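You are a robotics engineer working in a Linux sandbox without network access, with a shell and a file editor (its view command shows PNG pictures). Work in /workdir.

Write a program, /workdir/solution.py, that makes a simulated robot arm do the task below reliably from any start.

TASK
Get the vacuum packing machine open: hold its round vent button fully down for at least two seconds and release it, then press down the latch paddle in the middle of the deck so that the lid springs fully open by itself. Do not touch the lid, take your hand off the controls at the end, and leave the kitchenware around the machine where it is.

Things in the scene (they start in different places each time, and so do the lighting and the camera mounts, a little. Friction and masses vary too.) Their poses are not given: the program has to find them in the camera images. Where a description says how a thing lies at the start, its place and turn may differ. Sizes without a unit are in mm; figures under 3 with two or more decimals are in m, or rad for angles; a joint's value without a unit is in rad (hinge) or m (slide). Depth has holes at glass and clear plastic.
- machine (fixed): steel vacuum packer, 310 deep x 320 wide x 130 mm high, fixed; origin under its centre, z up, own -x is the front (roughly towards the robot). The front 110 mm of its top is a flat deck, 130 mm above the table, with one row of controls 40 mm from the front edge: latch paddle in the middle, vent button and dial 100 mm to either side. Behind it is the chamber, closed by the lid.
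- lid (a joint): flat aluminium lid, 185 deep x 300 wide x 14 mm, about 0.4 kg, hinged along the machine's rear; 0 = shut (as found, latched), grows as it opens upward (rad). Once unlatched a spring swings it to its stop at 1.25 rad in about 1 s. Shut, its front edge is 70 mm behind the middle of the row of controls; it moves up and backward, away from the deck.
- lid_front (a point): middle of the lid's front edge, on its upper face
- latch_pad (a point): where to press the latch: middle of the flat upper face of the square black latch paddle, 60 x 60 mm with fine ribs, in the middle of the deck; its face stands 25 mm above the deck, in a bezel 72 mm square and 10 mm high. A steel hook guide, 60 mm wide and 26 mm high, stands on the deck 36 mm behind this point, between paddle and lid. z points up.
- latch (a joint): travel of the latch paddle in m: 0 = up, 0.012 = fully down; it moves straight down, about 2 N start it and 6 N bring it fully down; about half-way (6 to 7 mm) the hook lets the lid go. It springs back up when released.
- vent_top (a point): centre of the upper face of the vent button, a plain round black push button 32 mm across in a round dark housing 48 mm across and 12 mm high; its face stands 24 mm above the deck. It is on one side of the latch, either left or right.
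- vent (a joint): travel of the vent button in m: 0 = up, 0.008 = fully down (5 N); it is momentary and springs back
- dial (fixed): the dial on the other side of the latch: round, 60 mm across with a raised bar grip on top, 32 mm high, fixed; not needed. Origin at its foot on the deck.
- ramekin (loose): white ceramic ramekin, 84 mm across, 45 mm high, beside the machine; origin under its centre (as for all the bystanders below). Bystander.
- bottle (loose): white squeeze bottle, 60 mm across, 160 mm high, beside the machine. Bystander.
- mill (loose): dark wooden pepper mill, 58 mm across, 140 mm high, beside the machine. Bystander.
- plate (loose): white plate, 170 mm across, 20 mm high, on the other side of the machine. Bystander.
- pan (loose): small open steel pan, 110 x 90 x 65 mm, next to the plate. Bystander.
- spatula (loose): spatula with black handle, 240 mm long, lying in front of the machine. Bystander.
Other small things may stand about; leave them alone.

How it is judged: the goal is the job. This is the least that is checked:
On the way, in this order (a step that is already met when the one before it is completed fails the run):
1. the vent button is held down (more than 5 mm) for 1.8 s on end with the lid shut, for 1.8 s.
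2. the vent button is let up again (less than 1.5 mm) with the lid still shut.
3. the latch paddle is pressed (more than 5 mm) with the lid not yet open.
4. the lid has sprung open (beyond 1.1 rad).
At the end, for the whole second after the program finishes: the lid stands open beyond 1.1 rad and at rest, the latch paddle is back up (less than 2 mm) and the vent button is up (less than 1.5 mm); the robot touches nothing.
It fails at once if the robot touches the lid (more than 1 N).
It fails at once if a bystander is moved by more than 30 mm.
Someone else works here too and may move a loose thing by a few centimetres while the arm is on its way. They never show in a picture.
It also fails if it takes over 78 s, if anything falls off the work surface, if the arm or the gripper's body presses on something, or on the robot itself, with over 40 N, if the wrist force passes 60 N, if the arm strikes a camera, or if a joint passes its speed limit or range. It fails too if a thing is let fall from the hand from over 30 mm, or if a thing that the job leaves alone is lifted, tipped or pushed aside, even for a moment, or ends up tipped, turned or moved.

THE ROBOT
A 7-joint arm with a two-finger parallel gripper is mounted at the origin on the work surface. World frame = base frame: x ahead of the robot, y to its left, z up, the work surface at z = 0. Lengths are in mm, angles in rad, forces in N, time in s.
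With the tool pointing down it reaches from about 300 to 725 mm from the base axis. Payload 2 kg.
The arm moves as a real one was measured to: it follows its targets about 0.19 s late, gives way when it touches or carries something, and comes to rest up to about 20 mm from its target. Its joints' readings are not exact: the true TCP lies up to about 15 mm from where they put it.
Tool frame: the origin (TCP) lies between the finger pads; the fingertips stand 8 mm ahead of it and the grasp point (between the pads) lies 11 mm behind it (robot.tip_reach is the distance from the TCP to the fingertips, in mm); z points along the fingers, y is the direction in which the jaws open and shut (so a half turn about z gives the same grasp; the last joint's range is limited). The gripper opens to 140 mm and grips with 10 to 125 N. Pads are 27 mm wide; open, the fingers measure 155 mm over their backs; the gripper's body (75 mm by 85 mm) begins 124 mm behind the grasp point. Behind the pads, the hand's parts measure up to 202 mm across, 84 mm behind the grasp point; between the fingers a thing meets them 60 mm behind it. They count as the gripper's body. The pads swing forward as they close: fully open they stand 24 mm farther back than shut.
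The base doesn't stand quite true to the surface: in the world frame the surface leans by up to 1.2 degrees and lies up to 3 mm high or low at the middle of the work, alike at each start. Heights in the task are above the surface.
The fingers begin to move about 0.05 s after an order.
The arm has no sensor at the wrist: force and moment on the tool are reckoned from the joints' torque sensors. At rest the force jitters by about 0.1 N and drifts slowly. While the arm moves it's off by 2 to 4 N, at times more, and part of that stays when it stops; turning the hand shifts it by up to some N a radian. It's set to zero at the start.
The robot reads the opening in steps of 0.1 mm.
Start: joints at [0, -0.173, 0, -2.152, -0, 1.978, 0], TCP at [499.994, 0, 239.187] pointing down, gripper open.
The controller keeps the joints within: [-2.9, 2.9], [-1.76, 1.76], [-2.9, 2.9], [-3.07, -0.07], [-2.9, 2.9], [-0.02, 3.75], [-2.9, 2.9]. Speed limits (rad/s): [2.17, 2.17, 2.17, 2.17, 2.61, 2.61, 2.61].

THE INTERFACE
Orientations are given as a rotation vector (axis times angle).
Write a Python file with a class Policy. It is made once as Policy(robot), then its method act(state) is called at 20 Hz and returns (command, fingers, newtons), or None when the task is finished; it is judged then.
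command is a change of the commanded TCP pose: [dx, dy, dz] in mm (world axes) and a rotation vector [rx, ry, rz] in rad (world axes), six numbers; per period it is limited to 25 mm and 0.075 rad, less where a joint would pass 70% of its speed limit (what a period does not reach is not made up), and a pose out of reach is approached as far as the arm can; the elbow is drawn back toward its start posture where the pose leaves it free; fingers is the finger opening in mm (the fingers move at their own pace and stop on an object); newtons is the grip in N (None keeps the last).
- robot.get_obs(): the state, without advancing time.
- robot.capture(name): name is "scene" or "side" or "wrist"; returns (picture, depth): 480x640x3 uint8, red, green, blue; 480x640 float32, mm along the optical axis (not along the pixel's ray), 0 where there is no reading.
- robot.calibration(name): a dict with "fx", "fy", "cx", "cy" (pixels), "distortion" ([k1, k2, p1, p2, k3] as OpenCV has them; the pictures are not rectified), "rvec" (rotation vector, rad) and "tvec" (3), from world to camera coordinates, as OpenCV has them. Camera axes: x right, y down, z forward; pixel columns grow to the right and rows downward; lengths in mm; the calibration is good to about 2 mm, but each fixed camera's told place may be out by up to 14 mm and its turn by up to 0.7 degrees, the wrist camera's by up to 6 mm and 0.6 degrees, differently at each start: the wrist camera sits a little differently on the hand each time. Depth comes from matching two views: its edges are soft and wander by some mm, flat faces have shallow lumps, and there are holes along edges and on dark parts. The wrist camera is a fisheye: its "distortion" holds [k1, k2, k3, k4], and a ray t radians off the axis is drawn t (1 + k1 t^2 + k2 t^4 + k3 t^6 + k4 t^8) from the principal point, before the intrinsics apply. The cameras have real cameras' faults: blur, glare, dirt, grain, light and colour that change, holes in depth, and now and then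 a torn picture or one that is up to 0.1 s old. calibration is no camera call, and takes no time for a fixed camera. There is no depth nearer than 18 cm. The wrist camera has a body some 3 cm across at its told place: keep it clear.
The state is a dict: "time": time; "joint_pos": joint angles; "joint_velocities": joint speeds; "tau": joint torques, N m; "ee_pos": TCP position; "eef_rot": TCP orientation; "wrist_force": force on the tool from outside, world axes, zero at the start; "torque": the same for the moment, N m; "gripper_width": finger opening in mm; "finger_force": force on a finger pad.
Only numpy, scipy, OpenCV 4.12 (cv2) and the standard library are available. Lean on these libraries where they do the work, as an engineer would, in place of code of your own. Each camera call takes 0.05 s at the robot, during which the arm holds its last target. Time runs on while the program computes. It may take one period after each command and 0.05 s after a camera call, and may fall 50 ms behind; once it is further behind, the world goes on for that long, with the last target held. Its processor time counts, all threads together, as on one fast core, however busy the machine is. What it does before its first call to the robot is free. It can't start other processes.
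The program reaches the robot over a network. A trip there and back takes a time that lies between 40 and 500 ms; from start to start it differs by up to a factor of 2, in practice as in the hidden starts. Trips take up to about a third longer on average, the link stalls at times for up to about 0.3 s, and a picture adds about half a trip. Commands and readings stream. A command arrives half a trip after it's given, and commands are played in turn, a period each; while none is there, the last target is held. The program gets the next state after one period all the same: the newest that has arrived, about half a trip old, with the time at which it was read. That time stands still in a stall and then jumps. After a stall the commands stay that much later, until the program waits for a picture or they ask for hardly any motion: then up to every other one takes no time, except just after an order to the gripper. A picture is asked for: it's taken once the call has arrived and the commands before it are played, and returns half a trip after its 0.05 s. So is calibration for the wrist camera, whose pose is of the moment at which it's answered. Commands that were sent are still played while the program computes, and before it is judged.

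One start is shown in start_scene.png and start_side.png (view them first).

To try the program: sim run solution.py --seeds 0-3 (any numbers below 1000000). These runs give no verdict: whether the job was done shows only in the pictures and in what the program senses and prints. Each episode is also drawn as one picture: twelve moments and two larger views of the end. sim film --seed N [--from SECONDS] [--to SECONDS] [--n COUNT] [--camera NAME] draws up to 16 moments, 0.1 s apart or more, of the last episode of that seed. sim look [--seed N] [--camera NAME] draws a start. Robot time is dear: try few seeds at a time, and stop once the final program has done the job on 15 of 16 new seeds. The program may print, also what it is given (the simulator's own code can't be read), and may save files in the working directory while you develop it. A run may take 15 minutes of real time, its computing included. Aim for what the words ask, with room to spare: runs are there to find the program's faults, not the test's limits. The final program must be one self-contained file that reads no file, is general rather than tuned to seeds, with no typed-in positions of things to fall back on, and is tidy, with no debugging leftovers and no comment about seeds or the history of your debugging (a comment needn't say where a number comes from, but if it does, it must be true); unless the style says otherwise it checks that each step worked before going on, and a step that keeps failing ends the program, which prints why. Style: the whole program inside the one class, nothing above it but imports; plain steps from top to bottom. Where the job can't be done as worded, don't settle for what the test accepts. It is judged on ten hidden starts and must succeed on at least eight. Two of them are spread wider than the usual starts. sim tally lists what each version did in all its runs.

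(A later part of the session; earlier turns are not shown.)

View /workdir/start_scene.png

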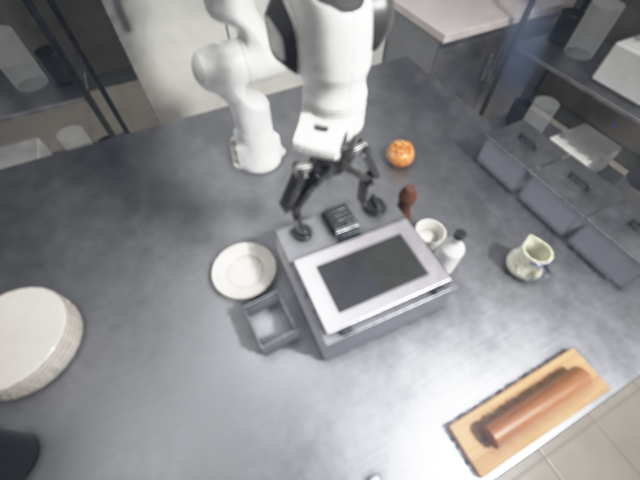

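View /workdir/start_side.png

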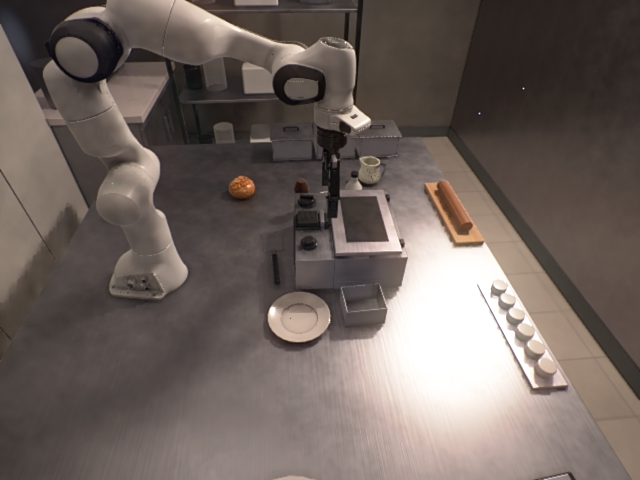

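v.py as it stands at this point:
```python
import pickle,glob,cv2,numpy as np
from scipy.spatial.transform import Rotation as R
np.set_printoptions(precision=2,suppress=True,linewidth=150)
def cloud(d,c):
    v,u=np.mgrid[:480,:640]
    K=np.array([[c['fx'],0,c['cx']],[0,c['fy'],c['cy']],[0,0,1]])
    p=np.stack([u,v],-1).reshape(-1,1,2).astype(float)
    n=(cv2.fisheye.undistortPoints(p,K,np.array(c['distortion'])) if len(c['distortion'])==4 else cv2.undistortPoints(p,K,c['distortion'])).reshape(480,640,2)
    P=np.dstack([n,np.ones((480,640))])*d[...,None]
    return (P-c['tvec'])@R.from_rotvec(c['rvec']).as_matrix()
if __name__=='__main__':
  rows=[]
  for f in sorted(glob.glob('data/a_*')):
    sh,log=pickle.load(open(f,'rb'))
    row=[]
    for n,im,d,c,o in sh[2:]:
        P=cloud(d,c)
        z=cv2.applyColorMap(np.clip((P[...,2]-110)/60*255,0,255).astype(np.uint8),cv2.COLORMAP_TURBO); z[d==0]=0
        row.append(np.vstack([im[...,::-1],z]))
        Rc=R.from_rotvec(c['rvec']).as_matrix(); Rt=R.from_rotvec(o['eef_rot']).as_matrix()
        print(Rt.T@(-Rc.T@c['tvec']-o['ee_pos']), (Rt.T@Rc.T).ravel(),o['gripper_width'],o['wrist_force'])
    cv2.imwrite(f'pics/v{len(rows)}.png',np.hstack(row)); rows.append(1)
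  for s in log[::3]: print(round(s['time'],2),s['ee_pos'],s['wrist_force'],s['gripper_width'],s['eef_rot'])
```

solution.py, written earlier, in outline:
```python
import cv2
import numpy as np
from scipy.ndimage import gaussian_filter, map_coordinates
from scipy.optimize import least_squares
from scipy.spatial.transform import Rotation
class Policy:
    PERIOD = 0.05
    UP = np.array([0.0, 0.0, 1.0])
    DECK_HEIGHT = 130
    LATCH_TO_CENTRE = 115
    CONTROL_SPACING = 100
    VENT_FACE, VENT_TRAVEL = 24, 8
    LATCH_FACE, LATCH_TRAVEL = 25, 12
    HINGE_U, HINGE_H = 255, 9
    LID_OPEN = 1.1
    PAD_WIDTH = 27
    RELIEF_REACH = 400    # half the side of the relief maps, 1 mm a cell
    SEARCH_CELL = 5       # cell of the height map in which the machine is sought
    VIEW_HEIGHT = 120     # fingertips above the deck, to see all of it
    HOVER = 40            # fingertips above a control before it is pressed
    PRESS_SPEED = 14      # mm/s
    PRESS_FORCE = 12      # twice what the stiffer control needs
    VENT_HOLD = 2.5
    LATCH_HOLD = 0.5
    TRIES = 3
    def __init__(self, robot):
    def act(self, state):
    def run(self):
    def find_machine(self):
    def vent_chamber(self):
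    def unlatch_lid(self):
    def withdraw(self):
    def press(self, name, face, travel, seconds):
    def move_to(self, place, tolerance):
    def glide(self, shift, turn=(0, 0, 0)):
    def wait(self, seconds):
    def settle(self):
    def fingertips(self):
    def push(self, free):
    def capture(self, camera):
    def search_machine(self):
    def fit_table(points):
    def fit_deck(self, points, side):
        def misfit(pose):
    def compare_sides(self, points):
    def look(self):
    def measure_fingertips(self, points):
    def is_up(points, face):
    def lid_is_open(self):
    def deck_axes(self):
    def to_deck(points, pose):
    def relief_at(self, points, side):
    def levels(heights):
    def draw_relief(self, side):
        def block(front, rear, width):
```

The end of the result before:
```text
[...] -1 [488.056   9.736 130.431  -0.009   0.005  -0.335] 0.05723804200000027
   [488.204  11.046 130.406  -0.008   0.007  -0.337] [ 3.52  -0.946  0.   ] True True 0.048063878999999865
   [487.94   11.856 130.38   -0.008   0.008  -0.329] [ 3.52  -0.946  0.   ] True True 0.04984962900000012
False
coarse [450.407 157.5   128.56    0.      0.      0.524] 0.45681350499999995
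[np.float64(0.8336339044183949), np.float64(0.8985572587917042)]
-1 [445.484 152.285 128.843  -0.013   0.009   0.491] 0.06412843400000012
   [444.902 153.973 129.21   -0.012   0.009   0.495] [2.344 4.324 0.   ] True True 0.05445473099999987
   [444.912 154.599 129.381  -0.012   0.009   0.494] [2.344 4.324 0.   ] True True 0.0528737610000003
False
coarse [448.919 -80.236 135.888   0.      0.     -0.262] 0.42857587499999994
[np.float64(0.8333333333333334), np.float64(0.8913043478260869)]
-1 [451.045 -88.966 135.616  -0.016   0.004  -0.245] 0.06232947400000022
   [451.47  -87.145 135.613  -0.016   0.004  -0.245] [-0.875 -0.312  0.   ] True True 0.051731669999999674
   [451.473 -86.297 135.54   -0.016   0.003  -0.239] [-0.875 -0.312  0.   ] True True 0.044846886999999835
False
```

```bash
cd /workdir; cat > wrap.txt <<'E'


import pickle, time
Base = Policy
class Rec:
    def __init__(s, r): s.r=r; s.shots=[]
    def __getattr__(s, n): return getattr(s.r, n)
    def capture(s, n):
        s.c=s.r.capture(n); return s.c
    def calibration(s, n):
        c=s.r.calibration(n); s.shots.append((n,*s.c,c,s.r.get_obs())); return c
class Policy(Base):
    def __init__(s, r):
        super().__init__(Rec(r)); s.log=[]
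    def act(s, st):
        o=super().act(st)
        s.log.append((st, None if o is None else o[0], None if s.deck is None else s.deck.copy(), None if s.deck is None else s.fingertips()))
        if o is None:
            n='/workdir/data/b_%d.pkl'%(time.time_ns()//1000000); print(n)
            pickle.dump((s.robot.shots,s.log,s.vent_side),open(n,'wb'))
        return o
E
cat solution.py wrap.txt > dev.py; sim run dev.py --seeds 0-1
```

```text
seed 0: ran (37.08 s, 0.52 s of it while the program computed)
  peaks (forces smoothed over 0.04 s; joint_speed as a share of its limit): {'wrist_N': 18.2, 'joint_speed': 0.16}
  printed:
    Latch at [472.0, -86.0], machine turned -0.08 rad, vent on the right.
    Vent held for 2.5 s with 16 to 17 N, 2.7 mm off its middle, fingertips 9.0 mm below its rest height.
    Latch held for 1.0 s with 18 to 18 N, 1.6 mm off its middle, fingertips 12.8 mm below its rest height.
    The scene camera sees the lid at 1.25 rad.
    Done: the lid is open and the hand is off the controls.
    /workdir/data/b_1799222631197.pkl
seed 1: ran (40.05 s, 0.53 s of it while the program computed)
  peaks (forces smoothed over 0.04 s; joint_speed as a share of its limit): {'wrist_N': 18.19, 'joint_speed': 0.16}
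  printed:
    Latch at [452.0, 156.0], machine turned 0.49 rad, vent on the right.
    Vent held for 2.5 s with 17 to 17 N, 1.8 mm off its middle, fingertips 8.2 mm below its rest height.
    Latch held for 1.0 s with 17 to 17 N, 1.5 mm off its middle, fingertips 11.9 mm below its rest height.
    The scene camera sees the lid at 1.22 rad.
    Done: the lid is open and the hand is off the controls.
    /workdir/data/b_1799222635048.pkl
seed 0 drawn, picture: /workdir/pics/film_6_0.png
seed 1 drawn, picture: /workdir/pics/film_6_1.png
2 run
```

View /workdir/pics/film_6_0.png

```bash
cd /workdir; cat > lg.py <<'E'
from v import *
import sys
from solution import Policy
sh,log,side=pickle.load(open(sys.argv[1],'rb'))
for s,c,d,t in log[::4]:
    print('%.2f'%s['time'],t,s['wrist_force'],None if c is None else c[:3], (R.from_rotvec(s['eef_rot'])*R.from_rotvec([np.pi,0,0])).as_rotvec())
ims=[]
for n,im,d,c,o in sh:
    if n!='wrist': continue
    deck=min([l for l in log if l[2] is not None and l[0]['time']>=o['time']-.2] or log[-1:],key=lambda l:l[0]['time'])[2]
    L=Policy.to_deck(cloud(d,c),deck)
    z=cv2.applyColorMap(np.clip((L[...,2]+5)/40*255,0,255).astype(np.uint8),cv2.COLORMAP_TURBO); z[d==0]=0
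    ims.append(cv2.resize(np.hstack([im[120:340,170:470,::-1],z[120:340,170:470]]),None,fx=1.5,fy=1.5))
    L=L[d>0]
    for f in ([0,0],[0,100*side]):
        q=L[(np.hypot(*(L[:,:2]-f).T)<13)&(L[:,2]<33)]
        print(o['time'],f,len(q),np.percentile(q[:,2],[10,50,90]) if len(q) else '')
if len(ims)%2: ims.append(ims[0]*0)
cv2.imwrite('pics/w.png',np.vstack([np.hstack(ims[i:i+2]) for i in range(0,len(ims),2)]))
E
python3 lg.py data/b_1799222635048.pkl
```

View /workdir/pics/w.png

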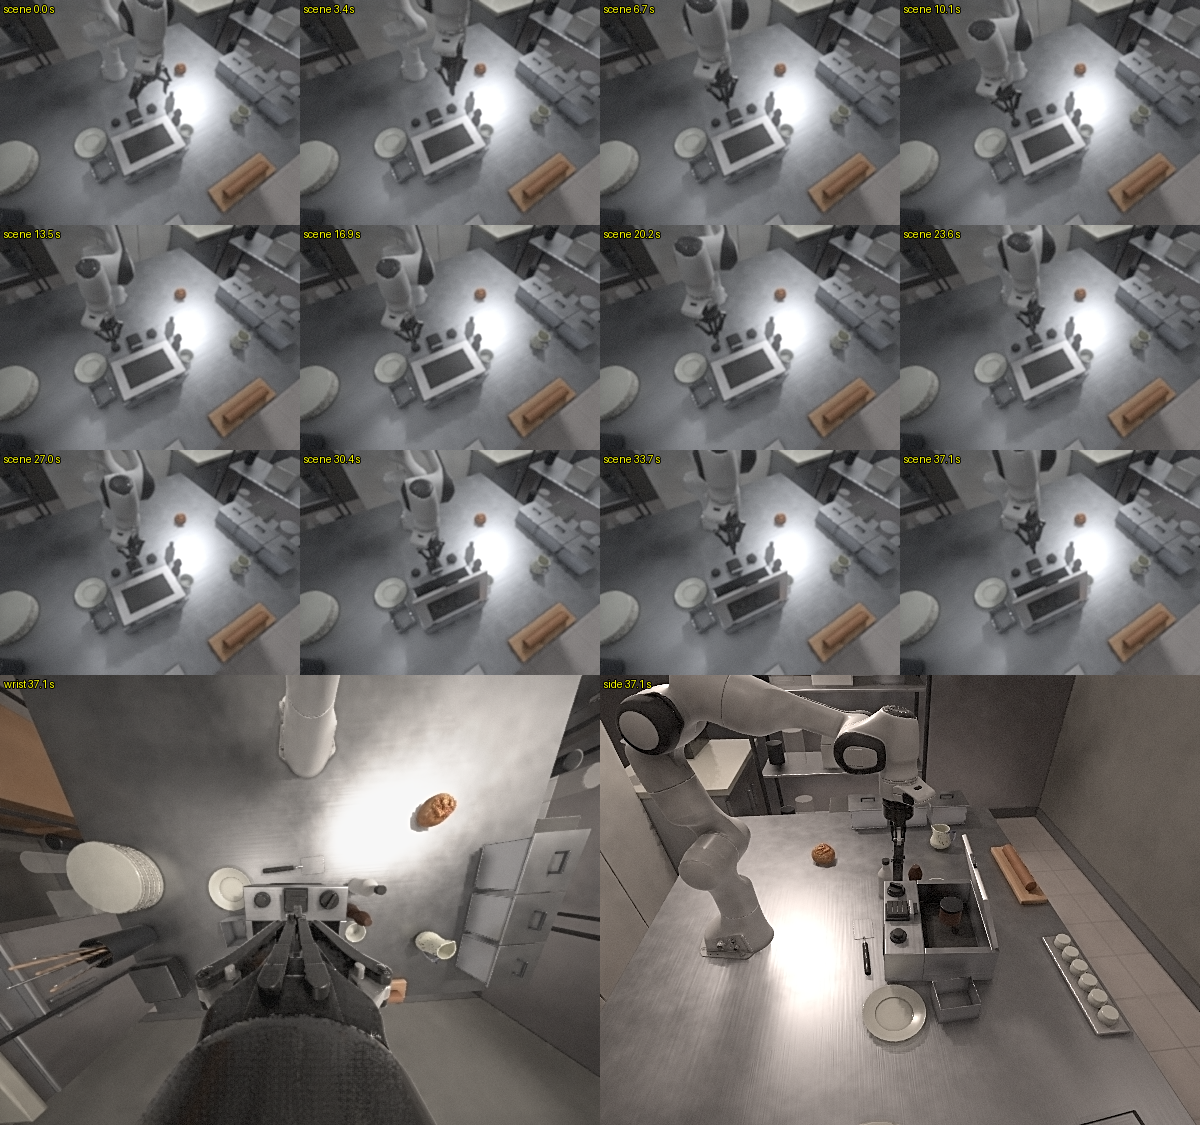

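```text
0.00 None [0. 0. 0.] [0.   0.   0.88] [0. 0. 0.]
0.03 None [ 0.   -0.03  0.06] [0.   0.   6.64] [-0.  0.  0.]
0.23 None [-0.03 -0.02 -0.03] [0.  0.  7.4] [0. 0. 0.]
0.42 None [ 0.02  0.27 -0.48] [0.   0.   2.59] [-0.  0.  0.]
0.62 None [ 0.63 -0.35 -2.18] [0. 0. 0.] [ 0. -0. -0.]
0.83 None [ 0.17  1.12 -1.36] [0. 0. 0.] [ 0.   -0.01 -0.  ]
1.03 None [-0.57  1.16  0.84] [0. 0. 0.] [ 0.   -0.01  0.  ]
1.23 None [-0.08  1.05 -0.02] [0. 0. 0.] [-0.   -0.01 -0.  ]
1.43 None [0.15 0.99 0.1 ] [0. 0. 0.] [-0.   -0.01 -0.  ]
3.61 [ -27.02 -166.26  166.58] [0.13 1.09 0.22] [-0.66  2.6  -0.72] [ 0.   -0.01  0.  ]
3.81 [ -27.02 -166.27  166.58] [0.1  1.08 0.13] [-1.59  6.26 -1.74] [ 0.   -0.01 -0.  ]
4.01 [ -27.02 -166.25  166.57] [0.13 1.13 0.14] [-2.2   8.68 -2.41] [-0.   -0.01  0.  ]
4.19 [ -25.9  -163.87  166.52] [ 0.23 -0.75  0.33] [-2.38  9.38 -2.61] [-0.   -0.01  0.01]
4.41 [ -18.35 -144.11  162.88] [ 0.04 -0.38  0.25] [-2.08  8.22 -2.29] [-0.   -0.    0.06]
4.60 [ -10.93 -111.88  153.58] [ 1.11 -0.41  0.43] [-1.38  5.44 -1.51] [-0.01  0.02  0.16]
4.80 [ -1.7  -73.17 143.  ] [2.3  1.32 0.72] [-0.4   1.57 -0.44] [-0.01  0.03  0.27]
5.01 [  7.5  -36.38 133.16] [2.08 0.59 0.25] [0. 0. 0.] [-0.01  0.03  0.38]
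5.21 [ 12.69 -11.12 126.87] [2.58 2.82 1.27] [0. 0. 0.] [-0.01  0.03  0.46]
5.39 [ 14.48  -0.74 124.35] [2.25 2.81 1.12] [0. 0. 0.] [-0.02  0.03  0.5 ]
5.61 [ 14.76   0.26 124.08] [2.18 2.02 1.46] [0. 0. 0.] [-0.02  0.03  0.5 ]
6.81 [  9.47   4.87 120.23] [1.72 2.08 1.26] [ 1.23 -2.9  -1.66] [-0.01  0.03  0.51]
7.00 [  9.47   4.88 120.23] [1.71 2.07 1.28] [ 2.74 -6.45 -3.7 ] [-0.01  0.03  0.51]
7.18 [  9.48   4.84 120.25] [1.61 2.1  1.31] [ 3.21 -7.55 -4.32] [-0.01  0.03  0.51]
7.41 [  9.72  -0.48 117.36] [0.48 4.08 2.31] [ 2.45 -5.76 -3.3 ] [-0.01  0.03  0.5 ]
7.61 [  7.88 -19.89 106.61] [0.6  4.59 1.05] [ 0.75 -1.77 -1.01] [0.   0.02 0.5 ]
7.81 [  4.54 -49.5   90.01] [2.06 3.39 1.68] [0. 0. 0.] [0.01 0.01 0.5 ]
8.00 [  1.34 -77.09  74.2 ] [2.78 1.84 1.07] [0. 0. 0.] [ 0.02 -0.    0.49]
8.21 [ -0.36 -91.97  64.9 ] [2.33 2.73 1.25] [0. 0. 0.] [ 0.02 -0.    0.49]
8.40 [  0.05 -92.76  64.25] [1.65 3.26 1.78] [0. 0. 0.] [ 0.02 -0.    0.49]
8.61 [  0.15 -92.81  64.27] [1.57 3.27 1.66] [ 0.82 -1.61 -0.06] [ 0.02 -0.    0.49]
8.80 [  0.17 -92.81  64.28] [1.53 3.03 1.53] [0. 0. 0.] [ 0.02 -0.    0.49]
9.00 [  0.18 -92.81  64.28] [1.49 3.14 1.61] [0. 0. 0.] [ 0.02 -0.    0.49]
9.19 [ -0.33 -95.09  64.31] [1.65 3.05 1.76] [0. 0. 0.] [ 0.01 -0.    0.49]
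9.41 [ -0.96 -97.56  64.36] [1.45 3.83 1.26] [0. 0. 0.] [ 0.  -0.   0.5]
9.59 [   3.61 -104.18   66.07] [1.53 3.79 1.31] [-0.23  0.08 -0.7 ] [-0.  -0.   0.5]
10.73 [   3.61 -104.18   66.06] [1.54 3.72 1.41] [-0.23  0.08 -0.7 ] [-0.  -0.   0.5]
10.93 [   3.62 -104.18   66.07] [1.51 3.69 1.4 ] [-0.23  0.08 -0.7 ] [-0.  -0.   0.5]
11.13 [   3.81 -104.19   65.94] [1.51 3.58 1.37] [-0.24  0.08 -0.7 ] [-0.  -0.   0.5]
11.33 [   4.1  -103.92   64.12] [1.74 2.74 1.89] [-0.25  0.06 -0.7 ] [-0.  -0.   0.5]
11.54 [   3.55 -103.26   60.86] [2.38 2.25 2.02] [-0.21  0.05 -0.7 ] [-0.  -0.   0.5]
11.74 [   2.85 -102.61   57.98] [2.64 2.04 1.69] [-0.17  0.04 -0.7 ] [-0.  -0.   0.5]
11.93 [   2.16 -101.99   55.3 ] [2.54 1.55 1.6 ] [-0.13  0.03 -0.7 ] [-0.  -0.   0.5]
12.14 [   1.42 -101.39   52.44] [2.57 1.36 1.58] [-0.09  0.02 -0.7 ] [-0.  -0.   0.5]
12.34 [   0.79 -100.93   49.72] [2.54 1.41 1.92] [-0.05  0.01 -0.7 ] [-0.  -0.   0.5]
12.53 [   0.31 -100.57   47.04] [2.13 1.67 2.43] [-0.03  0.01 -0.7 ] [-0.  -0.   0.5]
12.73 [  -0.03 -100.3    44.23] [1.78 2.1  2.83] [-0.01  0.01 -0.7 ] [-0.  -0.   0.5]
12.94 [  -0.25 -100.15   41.41] [1.79 2.29 2.47] [ 0.01  0.   -0.7 ] [-0.  -0.   0.5]
13.12 [  -0.33 -100.06   38.88] [1.81 1.95 2.49] [ 0.01  0.   -0.7 ] [-0.  -0.   0.5]
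13.34 [  -0.37 -100.02   35.84] [1.82 2.16 2.69] [ 0.01  0.   -0.7 ] [-0.  -0.   0.5]
13.54 [  -0.35 -100.03   33.04] [2.03 2.4  2.86] [ 0.01  0.   -0.7 ] [-0.  -0.   0.5]
13.73 [  -0.32 -100.04   30.35] [1.94 2.58 2.34] [ 0.01  0.   -0.7 ] [-0.  -0.   0.5]
13.94 [  -0.25 -100.07   27.43] [1.94 2.76 1.56] [-0.   -0.01 -0.7 ] [-0.  -0.   0.5]
14.14 [  -0.18 -100.08   24.63] [1.93 2.91 1.86] [-0.   -0.01 -0.7 ] [-0.  -0.   0.5]
14.32 [  -0.16 -100.07   23.56] [1.51 2.99 3.52] [-0.   -0.01 -0.7 ] [-0.  -0.   0.5]
14.54 [  -0.14 -100.03   22.24] [1.27 3.11 3.9 ] [-0.   -0.01 -0.7 ] [-0.  -0.   0.5]
14.74 [ -0.13 -99.96  20.46] [1.22 3.12 4.74] [-0.   -0.01 -0.7 ] [-0.  -0.   0.5]
14.94 [ -0.12 -99.92  18.81] [0.68 3.47 5.43] [-0.   -0.01 -0.7 ] [-0.   -0.01  0.5 ]
15.14 [ -0.1  -99.88  17.2 ] [0.52 2.78 6.31] [-0.   -0.01 -0.7 ] [-0.   -0.01  0.5 ]
15.34 [ -0.09 -99.83  16.2 ] [-0.66  2.78  8.76] [-0.   -0.01 -0.7 ] [-0.   -0.01  0.5 ]
15.54 [ -0.11 -99.85  16.16] [-0.81  2.68  9.98] [-0.   -0.01 -0.7 ] [-0.   -0.01  0.5 ]
15.73 [ -0.12 -99.86  16.09] [-1.52  2.61 12.01] [-0.   -0.01 -0.7 ] [-0.   -0.01  0.5 ]
15.93 [ -0.11 -99.86  16.03] [-2.37  2.53 14.15] [0. 0. 0.] [-0.   -0.01  0.5 ]
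16.14 [ -0.1  -99.88  15.96] [-3.18  2.35 16.4 ] [0. 0. 0.] [-0.   -0.01  0.5 ]
16.34 [ -0.11 -99.87  15.88] [-3.89  2.28 18.48] [0. 0. 0.] [-0.   -0.01  0.5 ]
17.48 [  -0.61 -101.67   15.81] [-3.96  2.34 18.48] [0. 0. 0.] [-0.   -0.01  0.5 ]
17.68 [  -0.61 -101.67   15.81] [-3.99  2.33 18.42] [0. 0. 0.] [-0.   -0.01  0.5 ]
17.88 [  -0.6  -101.68   15.81] [-3.97  2.3  18.46] [0. 0. 0.] [-0.   -0.01  0.5 ]
18.07 [  -0.61 -101.68   15.82] [-3.94  2.37 18.53] [0. 0. 0.] [-0.   -0.01  0.5 ]
18.27 [  -0.63 -101.68   15.8 ] [-3.91  2.31 18.48] [0. 0. 0.] [-0.   -0.01  0.5 ]
18.48 [  -0.62 -101.65   15.81] [-3.97  2.31 18.51] [0. 0. 0.] [-0.   -0.01  0.5 ]
18.68 [  -0.62 -101.67   15.79] [-3.93  2.35 18.52] [0. 0. 0.] [-0.   -0.01  0.5 ]
18.88 [  -0.61 -101.68   15.82] [-3.99  2.3  18.49] [0. 0. 0.] [-0.   -0.01  0.5 ]
19.07 [  -0.62 -101.67   15.8 ] [-3.92  2.27 18.5 ] [0.   0.05 5.28] [-0.   -0.01  0.5 ]
19.28 [  -0.59 -101.68   15.83] [-3.97  2.3  18.49] [0.01 0.08 8.28] [-0.   -0.01  0.5 ]
19.48 [  -0.6  -101.67   15.83] [-3.82  2.27 18.18] [0.   0.06 6.43] [-0.   -0.01  0.5 ]
19.68 [  -0.4  -101.7    16.36] [-1.9   2.21  5.73] [0.   0.01 0.82] [-0.   -0.01  0.5 ]
19.88 [   0.61 -102.24   26.82] [ 0.69  1.35 -2.55] [0. 0. 0.] [-0.   -0.01  0.5 ]
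20.07 [   6.07 -104.07   52.46] [ 0.98  1.71 -1.25] [0. 0. 0.] [-0.01 -0.02  0.5 ]
20.27 [   7.46 -104.52   69.72] [ 1.27  2.04 -0.72] [0. 0. 0.] [-0.01 -0.03  0.5 ]
20.48 [   6.71 -104.23   70.6 ] [ 1.62  2.12 -1.7 ] [0. 0. 0.] [-0.01 -0.03  0.5 ]
20.68 [   6.57 -104.2    70.55] [ 1.87  1.98 -1.51] [0. 0. 0.] [-0.01 -0.03  0.5 ]
21.81 [   6.73 -103.28   70.53] [ 1.85  1.86 -1.38] [-2.75  4.38 -0.32] [-0.01 -0.03  0.5 ]
22.01 [   6.74 -103.29   70.55] [ 1.89  1.91 -1.43] [-4.63  7.38 -0.53] [-0.01 -0.03  0.5 ]
22.22 [   6.69 -102.76   70.48] [ 2.07  1.26 -1.19] [-4.34  6.93 -0.5 ] [-0.01 -0.03  0.5 ]
22.42 [  7.1  -93.27  69.78] [ 2.26  0.32 -0.04] [-2.02  3.23 -0.23] [-0.01 -0.02  0.52]
22.61 [  8.24 -68.09  68.3 ] [1.99 1.88 0.61] [0. 0. 0.] [-0.01 -0.01  0.53]
22.81 [  7.12 -33.18  66.75] [2.98 2.48 0.44] [0. 0. 0.] [-0.02  0.    0.53]
23.02 [  4.6  -10.42  66.26] [2.02 3.86 0.88] [0. 0. 0.] [-0.03  0.01  0.53]
23.22 [ 3.38 -7.37 66.18] [2.52 3.45 1.13] [0. 0. 0.] [-0.03  0.01  0.53]
23.42 [ 3.21 -7.39 66.01] [2.61 3.34 1.21] [-0.88  0.69 -0.15] [-0.03  0.01  0.53]
23.62 [ 3.16 -7.65 66.02] [2.5  3.58 1.22] [-0.88  0.69 -0.15] [-0.03  0.01  0.53]
23.82 [ 3.18 -7.62 66.05] [2.57 3.53 1.26] [0. 0. 0.] [-0.03  0.01  0.53]
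24.02 [ 2.17 -6.33 65.51] [2.75 3.51 0.9 ] [0. 0. 0.] [-0.02  0.01  0.52]
24.22 [-1.32 -2.05 64.98] [2.38 3.19 0.67] [0. 0. 0.] [-0.02  0.01  0.5 ]
24.42 [-2.94 -1.11 65.58] [2.2  3.4  0.54] [0. 0. 0.] [-0.01  0.01  0.5 ]
24.62 [-3.23 -1.07 65.6 ] [2.37 3.4  0.45] [0. 0. 0.] [-0.01  0.01  0.49]
25.73 [-5.16  0.98 63.69] [2.43 3.31 0.65] [ 0.23  0.07 -0.7 ] [-0.01  0.01  0.49]
25.94 [-5.18  0.98 63.69] [2.43 3.31 0.68] [ 0.23  0.07 -0.7 ] [-0.01  0.01  0.49]
26.14 [-5.23  0.97 63.65] [2.33 3.3  0.64] [ 0.23  0.07 -0.7 ] [-0.01  0.01  0.49]
26.34 [-6.33  1.25 62.52] [2.75 3.64 0.75] [ 0.28  0.08 -0.7 ] [-0.01  0.01  0.49]
26.53 [-7.9   1.62 60.94] [2.54 3.14 0.81] [ 0.35  0.1  -0.7 ] [-0.01  0.02  0.49]
26.74 [-9.53  1.99 59.3 ] [2.63 3.07 1.12] [ 0.42  0.12 -0.7 ] [-0.01  0.02  0.49]
26.93 [-10.19   2.17  57.86] [2.49 2.91 1.14] [ 0.45  0.13 -0.7 ] [-0.01  0.02  0.49]
27.13 [-9.8   2.22 55.99] [2.1  2.47 1.24] [ 0.44  0.12 -0.7 ] [-0.01  0.02  0.49]
27.33 [-8.42  2.15 53.27] [1.64 2.3  0.89] [ 0.38  0.09 -0.7 ] [-0.01  0.02  0.49]
27.53 [-6.81  2.   50.13] [1.06 2.33 0.64] [ 0.31  0.06 -0.7 ] [-0.01  0.02  0.49]
27.74 [-5.18  1.81 46.98] [1.06 2.37 1.21] [ 0.25  0.04 -0.7 ] [-0.01  0.02  0.49]
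27.93 [-3.75  1.63 44.19] [1.26 2.83 0.84] [ 0.19  0.01 -0.7 ] [-0.01  0.02  0.49]
28.13 [-2.39  1.43 41.36] [1.78 2.68 1.01] [ 0.13 -0.01 -0.7 ] [-0.    0.02  0.49]
28.34 [-1.08  1.2  38.57] [2.22 2.38 0.79] [ 0.07 -0.03 -0.7 ] [-0.    0.02  0.49]
28.53 [ 0.02  0.98 36.09] [1.94 2.04 0.83] [ 0.02 -0.04 -0.7 ] [-0.    0.02  0.49]
28.73 [ 0.92  0.77 33.44] [2.09 2.26 0.42] [-0.02 -0.05 -0.7 ] [-0.    0.02  0.49]
28.93 [ 1.3   0.67 30.73] [2.31 2.5  0.15] [-0.04 -0.06 -0.7 ] [-0.    0.02  0.49]
29.13 [ 1.43  0.53 27.8 ] [2.94 3.15 0.21] [ 0.  -0.  -0.7] [-0.    0.02  0.49]
29.33 [ 1.41  0.49 25.14] [1.88 2.85 2.3 ] [ 0.  -0.  -0.7] [-0.    0.02  0.49]
29.54 [ 1.39  0.48 24.78] [1.86 2.83 3.06] [ 0.  -0.  -0.7] [-0.    0.02  0.49]
29.74 [ 1.41  0.56 23.35] [1.66 2.62 3.37] [ 0.  -0.  -0.7] [-0.    0.02  0.49]
29.94 [ 1.39  0.62 21.68] [1.45 2.59 3.91] [ 0.  -0.  -0.7] [-0.    0.02  0.49]
30.14 [ 1.41  0.67 19.83] [0.91 2.44 4.66] [ 0.  -0.  -0.7] [-0.    0.02  0.49]
30.34 [ 1.44  0.74 17.68] [0.78 2.85 4.83] [ 0.  -0.  -0.7] [-0.    0.02  0.49]
30.53 [ 1.43  0.8  15.67] [1.06 3.39 5.57] [ 0.  -0.  -0.7] [-0.    0.02  0.49]
30.74 [ 1.42  0.85 13.81] [0.87 3.51 5.99] [ 0.  -0.  -0.7] [-0.    0.02  0.49]
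30.94 [ 1.5   0.88 13.05] [-0.5   2.78  9.42] [ 0.  -0.  -0.7] [-0.    0.02  0.49]
31.14 [ 1.47  0.86 13.  ] [-0.61  2.7  10.71] [ 0.  -0.  -0.7] [-0.    0.02  0.49]
31.33 [ 1.48  0.88 12.94] [-1.3   2.43 12.79] [0. 0. 0.] [-0.    0.02  0.49]
31.53 [ 1.5   0.88 12.88] [-2.08  2.12 15.01] [0. 0. 0.] [-0.    0.02  0.49]
31.73 [ 1.52  0.85 12.82] [-2.91  1.9  17.17] [0. 0. 0.] [-0.    0.02  0.49]
32.87 [ 0.84  1.29 13.07] [-3.1   1.81 17.67] [-0.01  0.01  2.27] [-0.    0.02  0.49]
33.07 [ 0.83  1.3  13.06] [-3.15  1.81 17.73] [-0.02  0.04  7.04] [-0.    0.02  0.49]
33.27 [ 0.86  1.28 13.08] [-3.14  1.75 17.66] [-0.02  0.05  8.14] [-0.    0.02  0.49]
33.47 [ 0.92  1.28 13.24] [-2.44  1.96 12.72] [-0.01  0.03  4.99] [-0.    0.02  0.49]
33.67 [ 1.    1.28 15.21] [-0.73  2.07  2.89] [0. 0. 0.] [-0.    0.01  0.49]
33.88 [ 4.19  0.51 36.79] [ 1.52  2.93 -2.07] [0. 0. 0.] [0.   0.01 0.49]
34.06 [ 7.84  0.26 60.87] [ 2.82  2.07 -0.9 ] [0. 0. 0.] [ 0.   -0.    0.49]
34.27 [ 8.39  0.21 72.23] [ 2.1   2.27 -0.4 ] [0. 0. 0.] [ 0.   -0.    0.49]
34.48 [ 7.74  0.23 72.08] [ 2.14  2.23 -0.5 ] [0. 0. 0.] [ 0.   -0.    0.49]
34.67 [ 7.65  0.23 72.04] [ 2.13  2.25 -0.43] [-0.11 -0.06  0.82] [ 0.   -0.    0.49]
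35.46 [ 7.65  0.28 72.04] [ 2.2   2.21 -0.39] [-0.81 -0.43  5.78] [ 0.   -0.    0.49]
35.64 [ 7.65  0.29 72.04] [ 2.16  2.21 -0.38] [-0.69 -0.37  4.97] [ 0.   -0.    0.49]
35.85 [ 6.92  0.43 72.47] [ 2.26  2.59 -0.83] [0. 0. 0.] [0.   0.   0.49]
36.05 [ 4.73  1.02 84.81] [ 1.93  2.23 -0.72] [0. 0. 0.] [0.   0.01 0.49]
36.26 [  2.49   1.57 110.19] [1.08 2.84 0.  ] [0. 0. 0.] [0.   0.   0.49]
36.45 [  1.24   1.8  120.6 ] [ 1.32  2.33 -0.02] [0. 0. 0.] [ 0.   -0.    0.49]
36.65 [  0.62   1.87 120.58] [ 1.91  2.43 -0.89] [0. 0. 0.] [0.   0.   0.49]
36.85 [  0.63   3.38 120.53] [ 1.9   2.35 -0.63] [0. 0. 0.] [0.   0.   0.49]
37.98 [  0.63   3.39 120.54] [ 1.89  2.25 -0.63] [0. 0. 0.] [0.   0.   0.49]
38.19 [  0.63   3.38 120.54] [ 1.88  2.28 -0.67] [0. 0. 0.] [0.   0.   0.49]
38.38 [  0.63   3.39 120.52] [ 1.94  2.27 -0.66] None [0.   0.   0.49]
3.125 [0, 0] 196 [24.3  25.37 26.52]
3.125 [0, -100] 191 [18.83 24.85 25.96]
6.6417 [0, 0] 238 [24.42 25.24 26.3 ]
6.6417 [0, -100] 252 [23.12 24.01 25.07]
10.5417 [0, 0] 350 [24.36 25.21 26.15]
10.5417 [0, -100] 243 [23.02 24.05 25.26]
17.325 [0, 0] 470 [24.34 25.29 26.2 ]
17.325 [0, -100] 116 [14.78 16.02 23.69]
21.6583 [0, 0] 351 [24.27 25.23 26.14]
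21.6583 [0, -100] 308 [23.02 23.97 25.04]
25.6417 [0, 0] 43 [24.49 25.64 29.88]
25.6417 [0, -100] 284 [23.18 24.13 24.93]
32.775 [0, 0] 108 [12.83 17.62 28.81]
32.775 [0, -100] 423 [23.34 24.18 24.94]
37.7917 [0, 0] 256 [24.26 25.13 26.28]
37.7917 [0, -100] 242 [22.96 24.04 25.07]
```

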